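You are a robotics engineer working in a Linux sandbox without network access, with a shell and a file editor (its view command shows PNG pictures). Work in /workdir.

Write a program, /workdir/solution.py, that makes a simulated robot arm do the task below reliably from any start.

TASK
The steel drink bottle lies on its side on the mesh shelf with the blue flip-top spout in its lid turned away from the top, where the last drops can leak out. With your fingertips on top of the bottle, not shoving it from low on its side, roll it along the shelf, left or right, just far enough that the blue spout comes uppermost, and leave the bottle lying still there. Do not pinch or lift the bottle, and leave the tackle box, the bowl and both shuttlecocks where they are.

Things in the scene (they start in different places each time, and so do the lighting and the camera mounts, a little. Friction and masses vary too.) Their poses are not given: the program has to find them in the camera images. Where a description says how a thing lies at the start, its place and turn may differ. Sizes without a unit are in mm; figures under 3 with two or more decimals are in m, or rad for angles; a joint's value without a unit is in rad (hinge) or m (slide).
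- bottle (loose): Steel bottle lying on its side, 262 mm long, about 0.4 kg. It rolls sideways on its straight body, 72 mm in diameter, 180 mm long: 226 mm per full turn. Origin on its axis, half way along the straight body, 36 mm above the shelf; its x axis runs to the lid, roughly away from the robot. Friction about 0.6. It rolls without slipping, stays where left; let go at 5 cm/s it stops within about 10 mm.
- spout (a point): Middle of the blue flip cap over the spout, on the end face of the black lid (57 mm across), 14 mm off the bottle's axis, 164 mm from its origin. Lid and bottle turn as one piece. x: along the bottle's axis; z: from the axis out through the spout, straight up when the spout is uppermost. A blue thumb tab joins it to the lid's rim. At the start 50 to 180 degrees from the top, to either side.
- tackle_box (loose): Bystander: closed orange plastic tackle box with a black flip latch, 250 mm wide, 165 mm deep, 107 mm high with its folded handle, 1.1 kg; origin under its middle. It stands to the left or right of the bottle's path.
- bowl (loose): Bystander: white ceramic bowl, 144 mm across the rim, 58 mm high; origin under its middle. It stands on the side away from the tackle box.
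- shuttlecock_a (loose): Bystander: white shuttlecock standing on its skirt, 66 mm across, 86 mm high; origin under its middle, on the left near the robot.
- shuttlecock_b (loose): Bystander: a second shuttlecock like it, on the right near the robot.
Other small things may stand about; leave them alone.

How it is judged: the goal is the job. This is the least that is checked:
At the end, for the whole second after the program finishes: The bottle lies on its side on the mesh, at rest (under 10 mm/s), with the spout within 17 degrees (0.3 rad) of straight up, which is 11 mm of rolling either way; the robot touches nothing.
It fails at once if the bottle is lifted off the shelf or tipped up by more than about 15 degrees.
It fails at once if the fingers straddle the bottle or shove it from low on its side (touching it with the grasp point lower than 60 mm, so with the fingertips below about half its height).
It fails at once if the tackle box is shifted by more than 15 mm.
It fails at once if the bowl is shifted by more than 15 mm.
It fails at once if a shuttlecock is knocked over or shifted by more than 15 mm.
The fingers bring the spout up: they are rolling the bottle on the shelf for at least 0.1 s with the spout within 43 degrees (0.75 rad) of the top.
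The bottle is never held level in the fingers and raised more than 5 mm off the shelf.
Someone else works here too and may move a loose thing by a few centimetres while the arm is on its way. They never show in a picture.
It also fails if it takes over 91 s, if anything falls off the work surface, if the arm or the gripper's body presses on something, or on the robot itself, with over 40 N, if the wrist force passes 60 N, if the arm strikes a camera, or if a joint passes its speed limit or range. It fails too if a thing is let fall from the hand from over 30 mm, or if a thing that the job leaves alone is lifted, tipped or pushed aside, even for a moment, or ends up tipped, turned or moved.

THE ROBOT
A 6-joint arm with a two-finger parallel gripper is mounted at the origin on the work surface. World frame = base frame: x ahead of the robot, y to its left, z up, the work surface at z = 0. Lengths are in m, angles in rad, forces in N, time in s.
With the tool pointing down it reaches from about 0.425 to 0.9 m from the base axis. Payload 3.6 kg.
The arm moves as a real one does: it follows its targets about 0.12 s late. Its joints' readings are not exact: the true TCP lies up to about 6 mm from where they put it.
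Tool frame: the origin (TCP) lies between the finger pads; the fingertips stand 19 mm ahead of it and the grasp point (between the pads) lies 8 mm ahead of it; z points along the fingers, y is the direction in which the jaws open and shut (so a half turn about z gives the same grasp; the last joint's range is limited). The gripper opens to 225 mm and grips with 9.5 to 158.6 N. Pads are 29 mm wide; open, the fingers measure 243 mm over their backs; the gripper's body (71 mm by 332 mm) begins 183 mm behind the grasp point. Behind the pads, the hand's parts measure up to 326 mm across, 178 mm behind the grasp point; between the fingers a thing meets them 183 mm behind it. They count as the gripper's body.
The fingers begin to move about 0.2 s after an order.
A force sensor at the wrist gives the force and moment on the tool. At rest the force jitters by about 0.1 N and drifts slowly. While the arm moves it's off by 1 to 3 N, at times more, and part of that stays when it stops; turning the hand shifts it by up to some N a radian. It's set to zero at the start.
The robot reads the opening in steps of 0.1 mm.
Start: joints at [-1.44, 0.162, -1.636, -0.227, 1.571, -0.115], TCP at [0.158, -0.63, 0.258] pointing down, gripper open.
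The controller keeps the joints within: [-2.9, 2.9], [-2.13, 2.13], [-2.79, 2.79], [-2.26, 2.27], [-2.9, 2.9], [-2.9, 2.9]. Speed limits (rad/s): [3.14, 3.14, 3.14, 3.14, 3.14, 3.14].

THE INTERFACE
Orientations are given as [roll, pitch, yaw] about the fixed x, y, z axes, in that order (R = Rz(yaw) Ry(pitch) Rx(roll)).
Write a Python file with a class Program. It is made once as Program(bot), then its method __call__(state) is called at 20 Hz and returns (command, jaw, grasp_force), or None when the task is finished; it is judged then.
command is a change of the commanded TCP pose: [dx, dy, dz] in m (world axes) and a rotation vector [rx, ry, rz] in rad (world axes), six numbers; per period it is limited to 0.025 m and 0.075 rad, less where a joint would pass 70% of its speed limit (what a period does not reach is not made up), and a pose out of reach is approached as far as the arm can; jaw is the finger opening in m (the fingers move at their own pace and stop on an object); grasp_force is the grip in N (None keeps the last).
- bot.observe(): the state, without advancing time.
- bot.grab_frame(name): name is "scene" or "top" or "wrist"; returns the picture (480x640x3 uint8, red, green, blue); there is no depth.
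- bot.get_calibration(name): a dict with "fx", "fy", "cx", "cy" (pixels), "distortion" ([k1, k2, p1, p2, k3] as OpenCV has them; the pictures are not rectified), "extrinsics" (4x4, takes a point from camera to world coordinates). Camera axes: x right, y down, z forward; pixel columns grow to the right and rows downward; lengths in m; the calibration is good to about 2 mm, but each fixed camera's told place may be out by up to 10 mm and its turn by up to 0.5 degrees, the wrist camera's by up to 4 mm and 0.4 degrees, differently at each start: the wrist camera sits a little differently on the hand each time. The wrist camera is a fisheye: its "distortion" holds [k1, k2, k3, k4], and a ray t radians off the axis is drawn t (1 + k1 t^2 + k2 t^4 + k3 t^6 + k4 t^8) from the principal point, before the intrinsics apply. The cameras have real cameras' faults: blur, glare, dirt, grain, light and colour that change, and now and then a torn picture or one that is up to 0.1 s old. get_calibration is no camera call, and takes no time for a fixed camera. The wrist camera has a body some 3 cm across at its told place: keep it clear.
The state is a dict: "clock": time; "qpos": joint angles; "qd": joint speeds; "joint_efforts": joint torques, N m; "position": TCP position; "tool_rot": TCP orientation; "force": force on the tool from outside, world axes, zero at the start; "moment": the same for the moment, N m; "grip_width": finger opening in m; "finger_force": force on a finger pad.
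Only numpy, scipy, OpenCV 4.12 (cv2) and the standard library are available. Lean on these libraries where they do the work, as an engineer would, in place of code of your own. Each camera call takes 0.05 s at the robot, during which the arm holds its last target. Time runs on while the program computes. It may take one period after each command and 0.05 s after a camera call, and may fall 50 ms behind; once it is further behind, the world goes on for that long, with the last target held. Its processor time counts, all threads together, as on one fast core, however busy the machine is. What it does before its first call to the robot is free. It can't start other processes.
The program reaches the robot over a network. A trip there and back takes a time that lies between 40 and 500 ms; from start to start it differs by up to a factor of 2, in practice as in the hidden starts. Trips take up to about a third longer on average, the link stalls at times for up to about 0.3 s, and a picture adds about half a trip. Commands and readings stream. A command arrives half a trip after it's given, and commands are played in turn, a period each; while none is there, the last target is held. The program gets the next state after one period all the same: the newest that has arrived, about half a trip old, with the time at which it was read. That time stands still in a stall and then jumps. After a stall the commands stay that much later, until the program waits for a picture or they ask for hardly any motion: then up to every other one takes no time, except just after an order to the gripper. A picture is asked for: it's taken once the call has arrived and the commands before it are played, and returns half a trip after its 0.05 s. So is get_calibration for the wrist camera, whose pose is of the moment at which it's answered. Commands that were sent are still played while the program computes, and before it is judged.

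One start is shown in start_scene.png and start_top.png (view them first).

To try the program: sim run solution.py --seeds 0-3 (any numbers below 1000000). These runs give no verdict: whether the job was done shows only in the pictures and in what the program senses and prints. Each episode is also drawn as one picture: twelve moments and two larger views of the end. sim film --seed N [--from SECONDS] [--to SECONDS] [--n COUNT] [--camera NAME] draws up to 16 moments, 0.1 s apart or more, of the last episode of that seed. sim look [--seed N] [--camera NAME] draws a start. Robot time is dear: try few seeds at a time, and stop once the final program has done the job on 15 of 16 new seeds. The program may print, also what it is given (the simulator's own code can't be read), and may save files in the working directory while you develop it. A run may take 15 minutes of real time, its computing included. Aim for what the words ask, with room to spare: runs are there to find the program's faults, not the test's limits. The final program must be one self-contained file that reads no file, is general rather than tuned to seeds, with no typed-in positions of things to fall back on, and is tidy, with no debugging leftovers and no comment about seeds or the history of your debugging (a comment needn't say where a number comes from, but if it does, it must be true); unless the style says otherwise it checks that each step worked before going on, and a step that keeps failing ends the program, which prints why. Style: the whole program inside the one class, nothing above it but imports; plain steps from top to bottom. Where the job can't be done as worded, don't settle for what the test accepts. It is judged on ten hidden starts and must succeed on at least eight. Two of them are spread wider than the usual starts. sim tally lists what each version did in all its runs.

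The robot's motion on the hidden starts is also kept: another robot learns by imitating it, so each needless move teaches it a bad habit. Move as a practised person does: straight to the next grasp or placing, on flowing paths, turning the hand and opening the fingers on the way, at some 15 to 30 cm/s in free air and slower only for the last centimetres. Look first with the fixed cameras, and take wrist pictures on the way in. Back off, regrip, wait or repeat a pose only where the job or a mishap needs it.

View /workdir/start_scene.png

View /workdir/start_top.png

```bash
cd /workdir; ls -la; sim --help; sim run --help; sim look --help; sim film --help; nproc; python3 -c "import cv2,scipy;print(cv2.__version__,scipy.__version__)"
```

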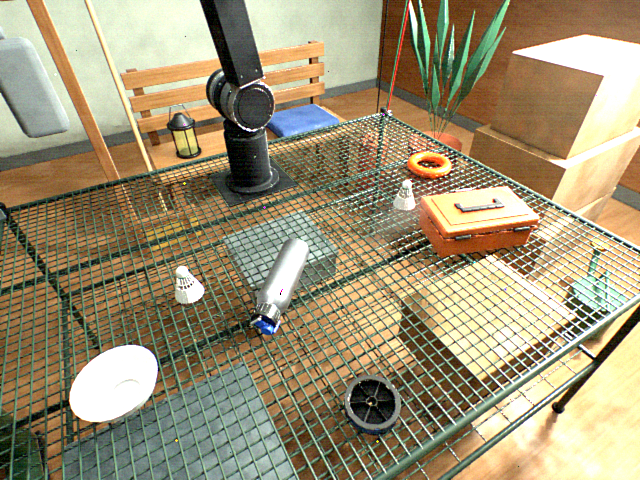

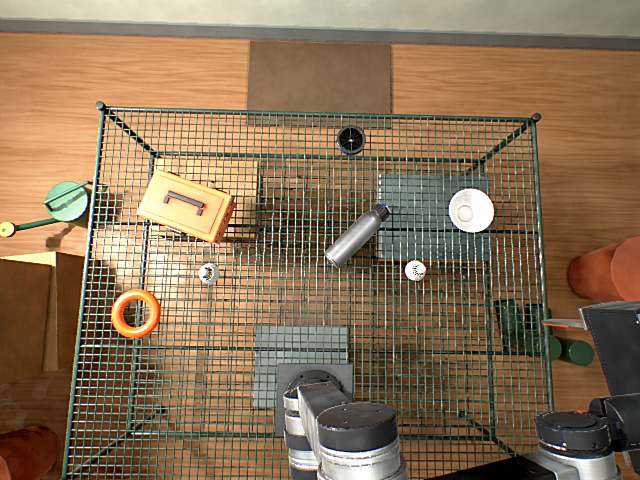

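```text
total 1192
drwxr-xr-x  3 agent agent   4096 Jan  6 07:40 .
drwxr-xr-x 23 root  root    4096 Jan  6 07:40 ..
drwxr-xr-x  2 agent agent   4096 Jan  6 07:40 pics
-rw-r--r--  1 agent agent 675704 Jan  1  1970 start_scene.png
-rw-r--r--  1 agent agent 529897 Jan  1  1970 start_top.png
usage: sim [-h] {run,look,film,tally} ...

positional arguments:
  {run,look,film,tally}

options:
  -h, --help            show this help message and exit
usage: sim run [-h] [--seeds SEEDS] [--film] program

positional arguments:
  program

options:
  -h, --help     show this help message and exit
  --seeds SEEDS
  --film
usage: sim look [-h] [--seed SEED] [--camera CAMERA]

options:
  -h, --help       show this help message and exit
  --seed SEED
  --camera CAMERA
usage: sim film [-h] [--seed SEED] [--from START] [--to STOP] [--n N]
                [--camera CAMERA]

options:
  -h, --help       show this help message and exit
  --seed SEED
  --from START
  --to STOP
  --n N
  --camera CAMERA
4
4.12.0 1.16.1
```

```bash
cd /workdir; for s in 0 1 2; do sim look --seed $s; done; sim look --seed 0 --camera wrist; ls pics; sim tally
```

```text
picture: /workdir/pics/look_1.png
picture: /workdir/pics/look_2.png
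picture: /workdir/pics/look_3.png
picture: /workdir/pics/look_4.png
look_1.png
look_2.png
look_3.png
look_4.png
no runs yet
```

View /workdir/pics/look_1.png

View /workdir/pics/look_2.png

View /workdir/pics/look_4.png

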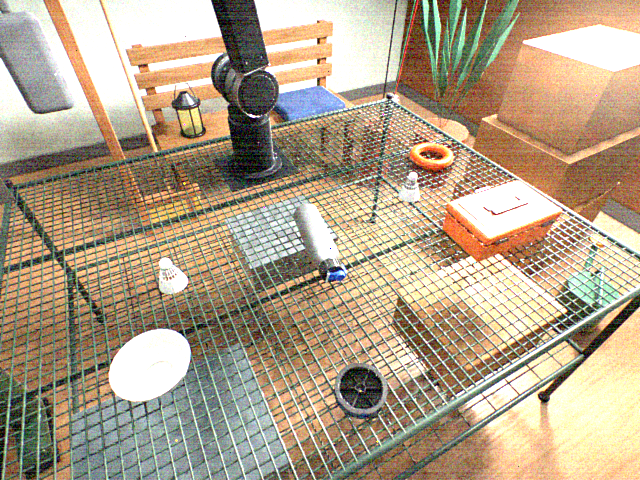

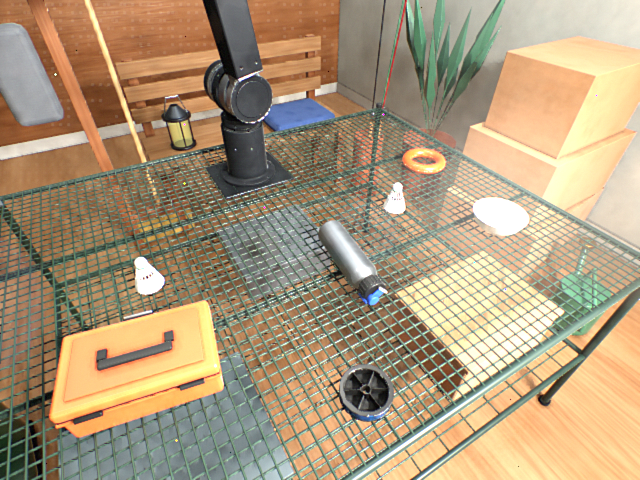

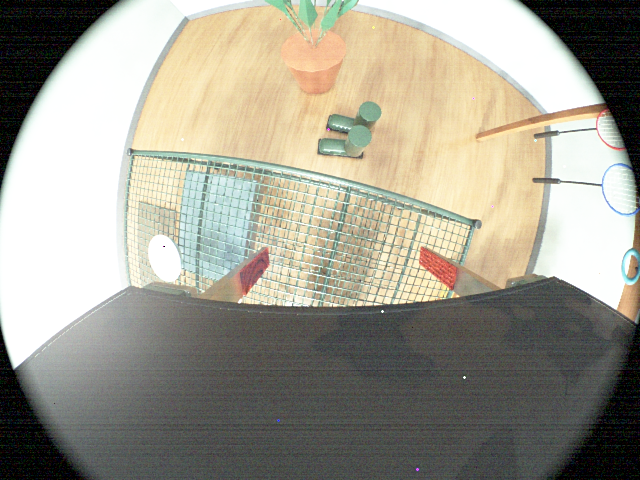

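```bash
cd /workdir; mkdir -p data; cat > cap.py <<'E'
import numpy as np, pickle, os, time
class Program:
    def __init__(s,bot):
        s.bot=bot
    def __call__(s,st):
        b=s.bot; d={'st':st}
        for n in ['scene','top','scene','top','wrist']:
            t=b.observe()['clock']
            d.setdefault(n,[]).append(b.grab_frame(n)); d['c'+n]=b.get_calibration(n)
            print(n,t,b.observe()['clock'])
        k=len(os.listdir('/workdir/data'))
        pickle.dump(d,open(f'/workdir/data/s{k:02d}.pkl','wb'))
        if k==0: print(st,d['cscene'],d['ctop'],d['cwrist'])
        return None
E
sim run cap.py --seeds 0-0; sim run cap.py --seeds 1-1|tail -8; ls data
```

```text
seed 0: ran (3.19 s)
  peaks (forces smoothed over 0.04 s; joint_speed as a share of its limit): {'wrist_N': 0.28, 'joint_speed': 0.0}
  printed:
    scene 0.0 0.25
    top 0.25 0.5833
    scene 0.5833 0.925
    top 0.925 1.2667
    wrist 1.2667 1.8
    {'clock': 0.0, 'qpos': array([-1.44032204,  0.1618313 , -1.63626751, -0.22641694,  1.57080049,
           -0.11535641]), 'qd': array([ 0.00026014, -0.00027851, -0.0007994 , -0.00061678, -0.00084881,
           -0.00014748]), 'joint_efforts': array([ 1.45674190e-02, -5.97656618e+01,  4.07480790e+01, -1.10591412e+01,
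           -8.02512750e-03,  8.08830175e-03]), 'position': array([ 0.15813022, -0.63022171,  0.25705406]), 'tool_rot': array([-3.14148659e+00,  8.79183584e-04, -1.32496558e+00]), 'force': array([0., 0., 0.]), 'moment': array([-3.72108151e-05, -5.23568056e-04,  3.16711762e-04]), 'finger_force': 0.0, 'grip_width': 0.224908} {'fx': 367.67999999999995, 'fy': 367.67999999999995, 'cx': 319.5, 'cy': 239.5, 'distortion': array([0., 0., 0., 0., 0.]), 'extrinsics': array([[ 0.47148935,  0.60467299, -0.64192552,  1.08551523],
           [ 0.88185722, -0.31910145,  0.34713413, -0.32775934],
           [ 0.00506327, -0.7297567 , -0.68368818,  0.70234397],
           [ 0.        ,  0.        ,  0.        ,  1.        ]])} {'fx': 380.1, 'fy': 380.1, 'cx': 319.6, 'cy': 242.3, 'distortion': array([0., 0., 0., 0., 0.]), 'extrinsics': array([[-0.01016805, -0.99039066,  0.13792372,  0.33120804],
           [-0.99994728,  0.00987348, -0.00281973, -0.01103249],
           [ 0.00143084, -0.13794512, -0.99043884,  1.22793438],
           [ 0.        ,  0.        ,  0.        ,  1.        ]])} {'fx': 213.9, 'fy': 214.26, 'cx': 328.5, 'cy': 238.61, 'distortion': array([-0.01846, -0.00686,  0.00147, -0.0001 ]), 'extrinsics': array([[-9.70148856e-01, -2.37473145e-01, -4.91701306e-02,
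             2.00353267e-01],
           [-2.42509744e-01,  9.49604098e-01,  1.98597788e-01,
            -7.05485699e-01],
           [-4.69483870e-04,  2.04593653e-01, -9.78846881e-01,
             5.31186742e-01],
           [ 0.00000000e+00,  0.00000000e+00,  0.00000000e+00,
             1.00000000e+00]])}
1 run
  peaks (forces smoothed over 0.04 s; joint_speed as a share of its limit): {'wrist_N': 0.28, 'joint_speed': 0.0}
  printed:
    scene 0.0 0.2917
    top 0.2917 0.7083
    scene 0.7083 1.1333
    top 1.1333 1.55
    wrist 1.55 2.225
1 run
s00.pkl
s01.pkl
```

```bash
cd /workdir; sim run cap.py --seeds 2-15 | grep seed; cat > v.py <<'E'
import pickle,glob,cv2,numpy as np
def proj(c,P):
    T=np.linalg.inv(c['extrinsics']);p=P@T[:3,:3].T+T[:3,3]
    return np.stack([p[...,0]/p[...,2]*c['fx']+c['cx'],p[...,1]/p[...,2]*c['fy']+c['cy']],-1)
tt=[];ss=[]
for f in sorted(glob.glob('data/s*.pkl')):
    d=pickle.load(open(f,'rb'))
    tt.append(cv2.resize(d['top'][0][140:300,200:440],None,fx=2,fy=2,interpolation=cv2.INTER_CUBIC))
    ss.append(cv2.resize(d['scene'][0][190:370,200:440],None,fx=2,fy=2,interpolation=cv2.INTER_CUBIC))
    print(d['cscene']['extrinsics'][:3,3],d['ctop']['extrinsics'][:3,3],d['cscene']['distortion'],d['ctop']['distortion'])
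for n,a in(('t',tt),('s',ss)):
    cv2.imwrite(n+'.png',np.vstack([np.hstack(a[i:i+4]) for i in range(0,16,4)])[...,::-1])
E
python3 v.py
```

View /workdir/t.png

View /workdir/s.png

```text
seed 2: ran (3.34 s)
seed 3: ran (3.88 s)
seed 4: ran (2.93 s)
seed 5: ran (3.62 s)
seed 6: ran (3.32 s)
seed 7: ran (2.84 s)
seed 8: ran (2.93 s)
seed 9: ran (3.8 s)
seed 10: ran (3.73 s)
seed 11: ran (3.78 s)
seed 12: ran (2.85 s)
seed 13: ran (3.32 s)
seed 14: ran (3.09 s)
seed 15: ran (3.43 s)
[ 1.08551523 -0.32775934  0.70234397] [ 0.33120804 -0.01103249  1.22793438] [0. 0. 0. 0. 0.] [0. 0. 0. 0. 0.]
[ 1.09003911 -0.34800471  0.66013856] [3.08754915e-01 1.04999118e-03 1.24581780e+00] [0. 0. 0. 0. 0.] [0. 0. 0. 0. 0.]
[ 1.10354177 -0.3183795   0.68414736] [0.32369088 0.01609238 1.2555962 ] [0. 0. 0. 0. 0.] [0. 0. 0. 0. 0.]
[ 1.10121105 -0.30904639  0.68877657] [ 0.31063127 -0.01263366  1.2474584 ] [0. 0. 0. 0. 0.] [0. 0. 0. 0. 0.]
[ 1.09375568 -0.33743566  0.6865535 ] [0.32078514 0.0115876  1.23630652] [0. 0. 0. 0. 0.] [0. 0. 0. 0. 0.]
[ 1.10406713 -0.33291686  0.68571181] [ 3.36255159e-01 -4.56859063e-04  1.25566270e+00] [0. 0. 0. 0. 0.] [0. 0. 0. 0. 0.]
[ 1.08811921 -0.33018919  0.69431662] [ 0.34618301 -0.0134117   1.24157667] [0. 0. 0. 0. 0.] [0. 0. 0. 0. 0.]
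[ 1.0786938  -0.34163798  0.66079206] [ 0.30454557 -0.01049108  1.23086971] [0. 0. 0. 0. 0.] [0. 0. 0. 0. 0.]
[ 1.12112328 -0.32614925  0.66030685] [0.34269633 0.00629995 1.24504672] [0. 0. 0. 0. 0.] [0. 0. 0. 0. 0.]
[ 1.09061332 -0.31855893  0.67316403] [0.32373014 0.00128139 1.25248154] [0. 0. 0. 0. 0.] [0. 0. 0. 0. 0.]
[ 1.09129065 -0.31869102  0.69413306] [0.32831219 0.00685691 1.23932887] [0. 0. 0. 0. 0.] [0. 0. 0. 0. 0.]
[ 1.08861878 -0.31922623  0.68539099] [ 0.34794183 -0.0123588   1.25691675] [0. 0. 0. 0. 0.] [0. 0. 0. 0. 0.]
[ 1.07952263 -0.31026937  0.68432883] [ 0.3156121  -0.00847924  1.25801014] [0. 0. 0. 0. 0.] [0. 0. 0. 0. 0.]
[ 1.10776614 -0.32356989  0.68956607] [ 0.345061   -0.00170897  1.25574223] [0. 0. 0. 0. 0.] [0. 0. 0. 0. 0.]
[ 1.10313981 -0.33478583  0.67916993] [0.34139968 0.00284711 1.24536435] [0. 0. 0. 0. 0.] [0. 0. 0. 0. 0.]
[ 1.08614556 -0.35178972  0.66955191] [0.32044564 0.00318915 1.25411742] [0. 0. 0. 0. 0.] [0. 0. 0. 0. 0.]
```

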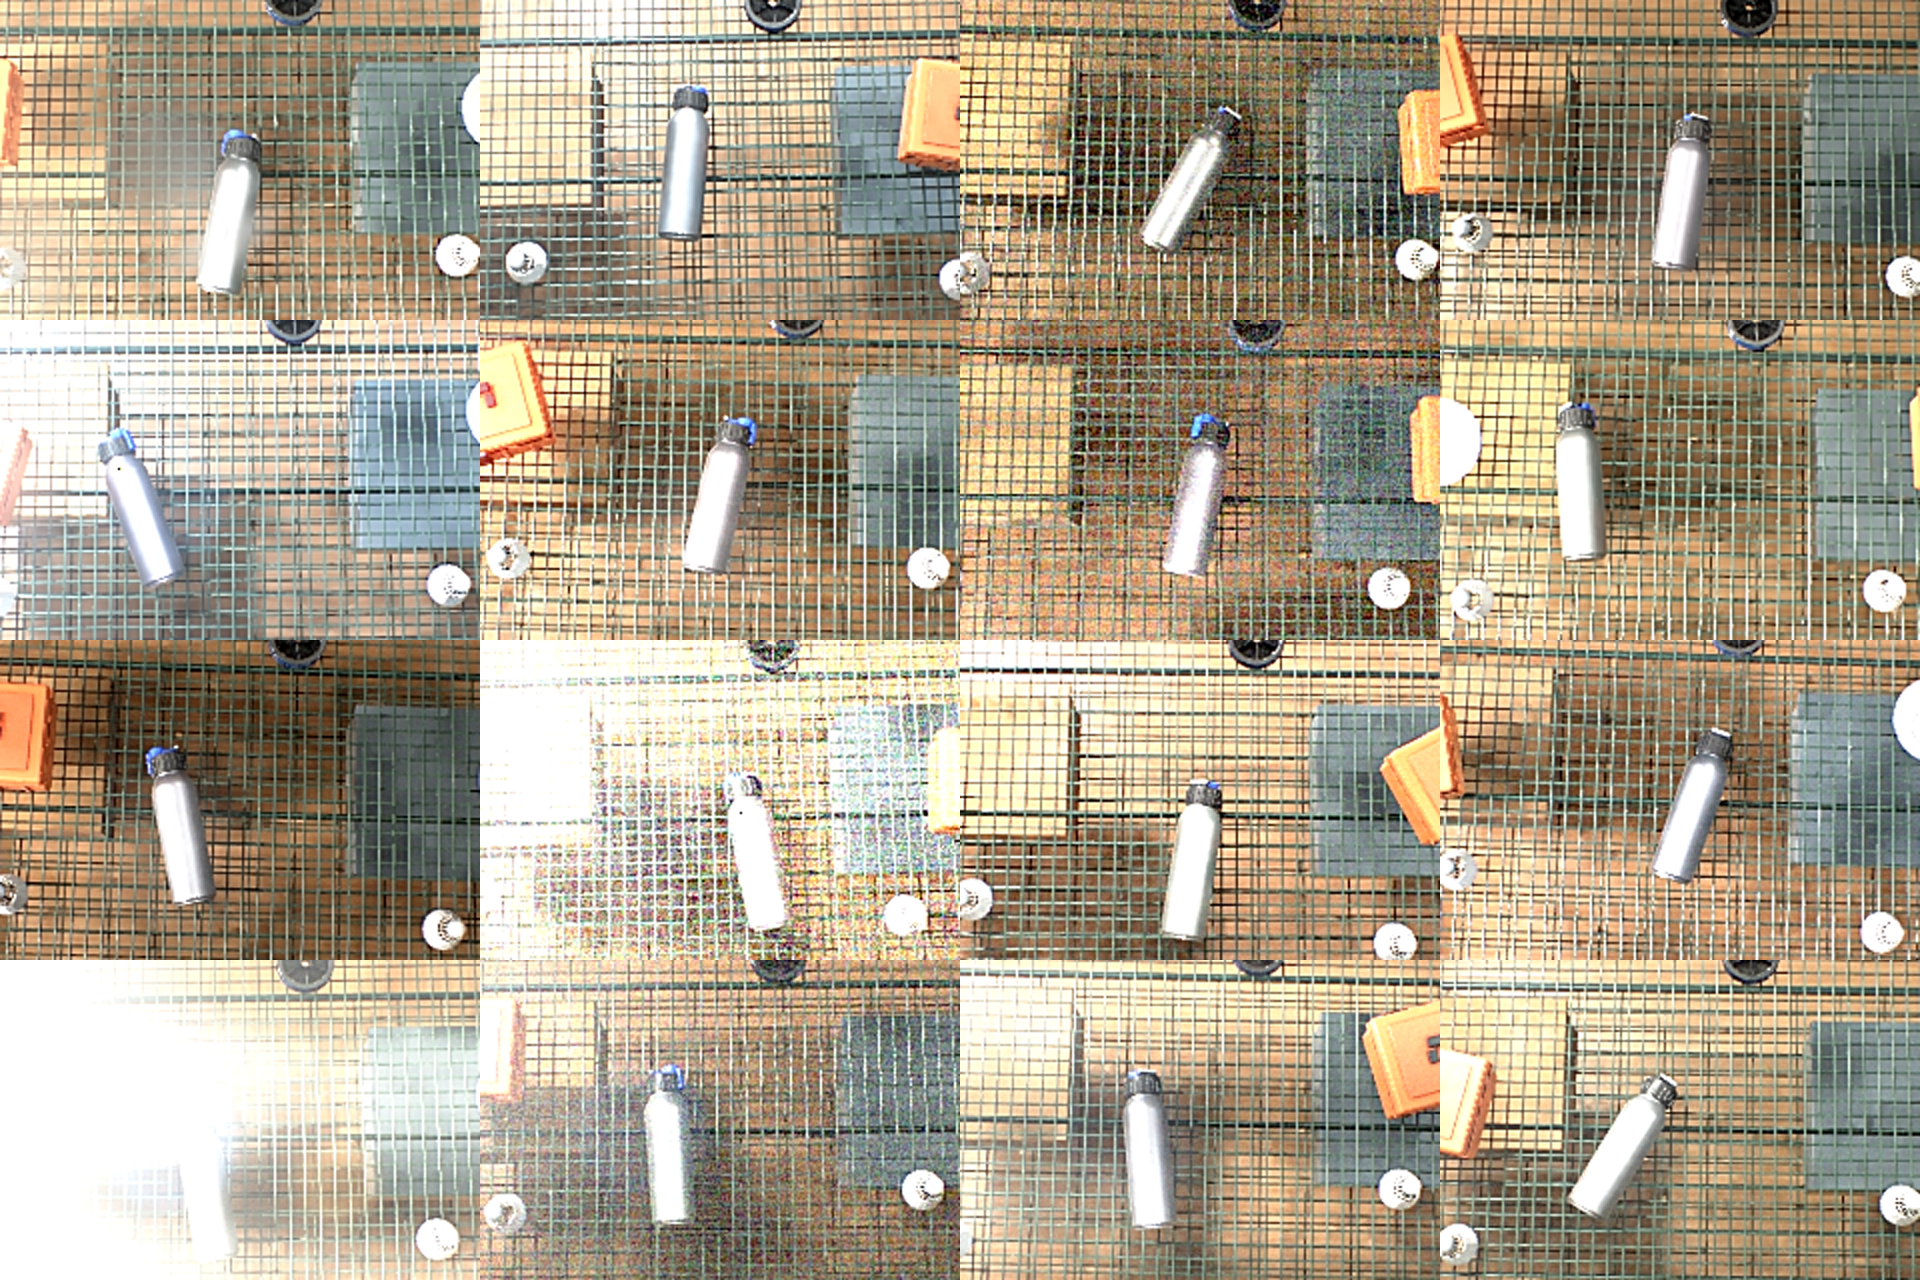

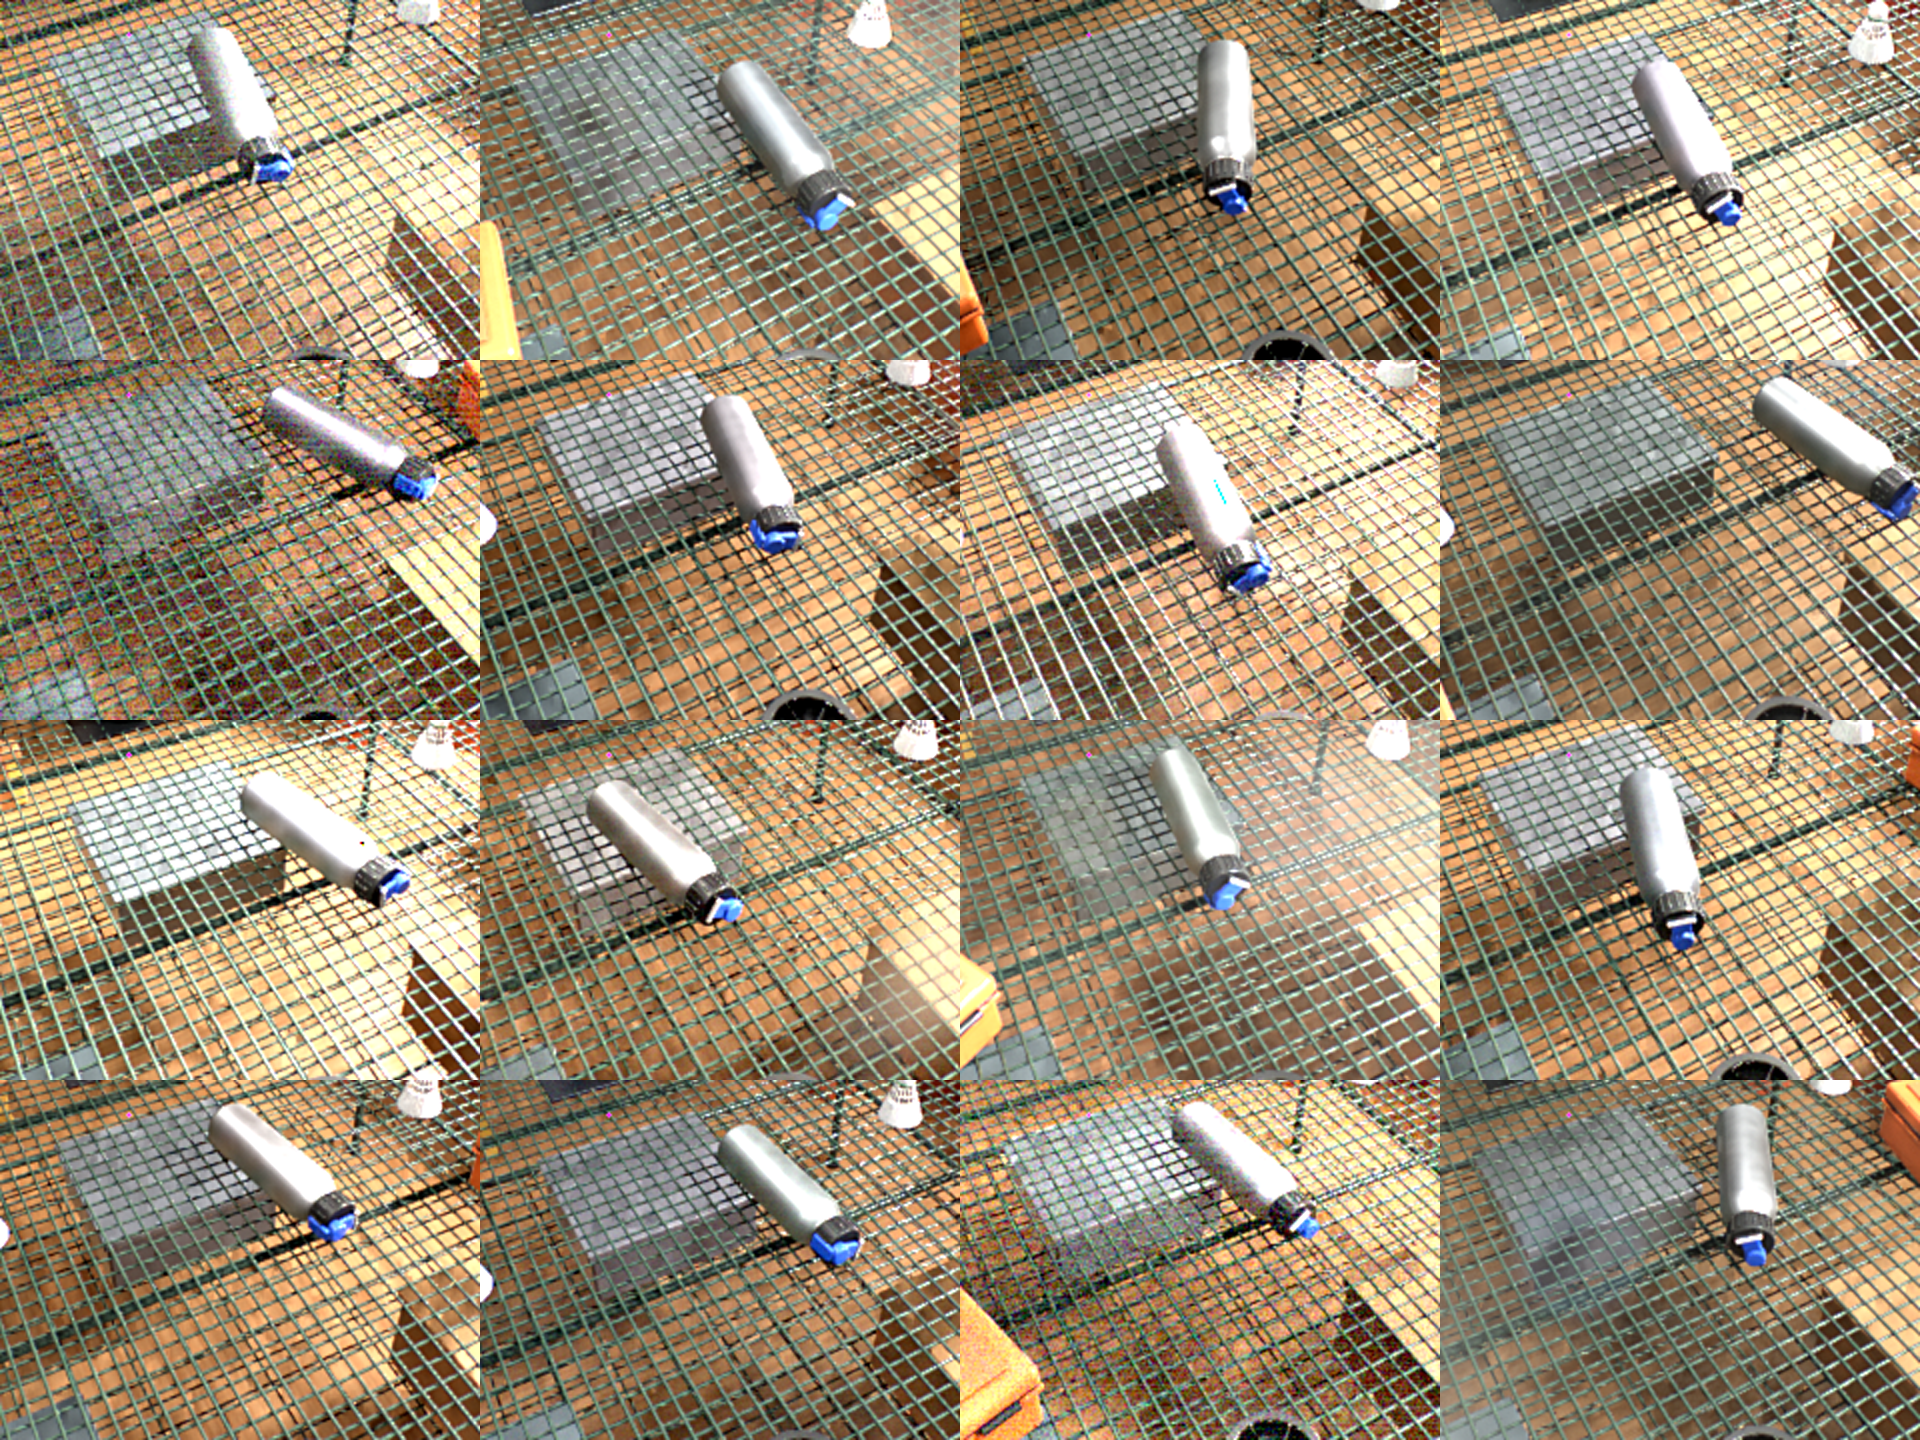

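```bash
cd /workdir; cat > v2.py <<'E'
import pickle,glob,cv2,numpy as np
ss=[]
for f in sorted(glob.glob('data/s*.pkl')):
    d=pickle.load(open(f,'rb'))
    im=(d['scene'][0].astype(np.float32)+d['scene'][1])/2
    b=cv2.GaussianBlur(im[...,2]-np.maximum(im[...,0],im[...,1]),(0,0),3); b[:200]=0; b[380:]=0
    v,u=np.unravel_index(b.argmax(),b.shape); print(u,v,b.max(), np.abs(d['scene'][0].astype(float)-d['scene'][1]).mean())
    ss.append(cv2.resize(im[v-30:v+18,u-26:u+22].astype(np.uint8),None,fx=8,fy=8,interpolation=cv2.INTER_CUBIC))
cv2.imwrite('s.png',np.vstack([np.hstack(ss[i:i+4]) for i in range(0,16,4)])[...,::-1])
E
python3 v2.py
```

View /workdir/s.png

```text
335 275 76.737686 23.947546657986113
369 299 67.0535 4.323447265625
336 290 82.78214 3.888669704861111
343 296 77.826515 4.11888671875
404 253 89.0542 18.177451171875
343 279 77.15686 5.927097439236111
345 298 74.28551 9.190657552083334
429 263 66.70386 2.5223741319444444
397 272 63.380283 0.69568359375
323 285 70.70197 4.219324001736111
330 278 65.42596 2.250749782986111
320 297 71.47033 2.910896267361111
366 265 80.58319 0.8591351996527777
375 276 89.9911 3.653865017361111
373 264 67.609985 31.334305555555556
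357 276 96.069626 3.29435546875
```

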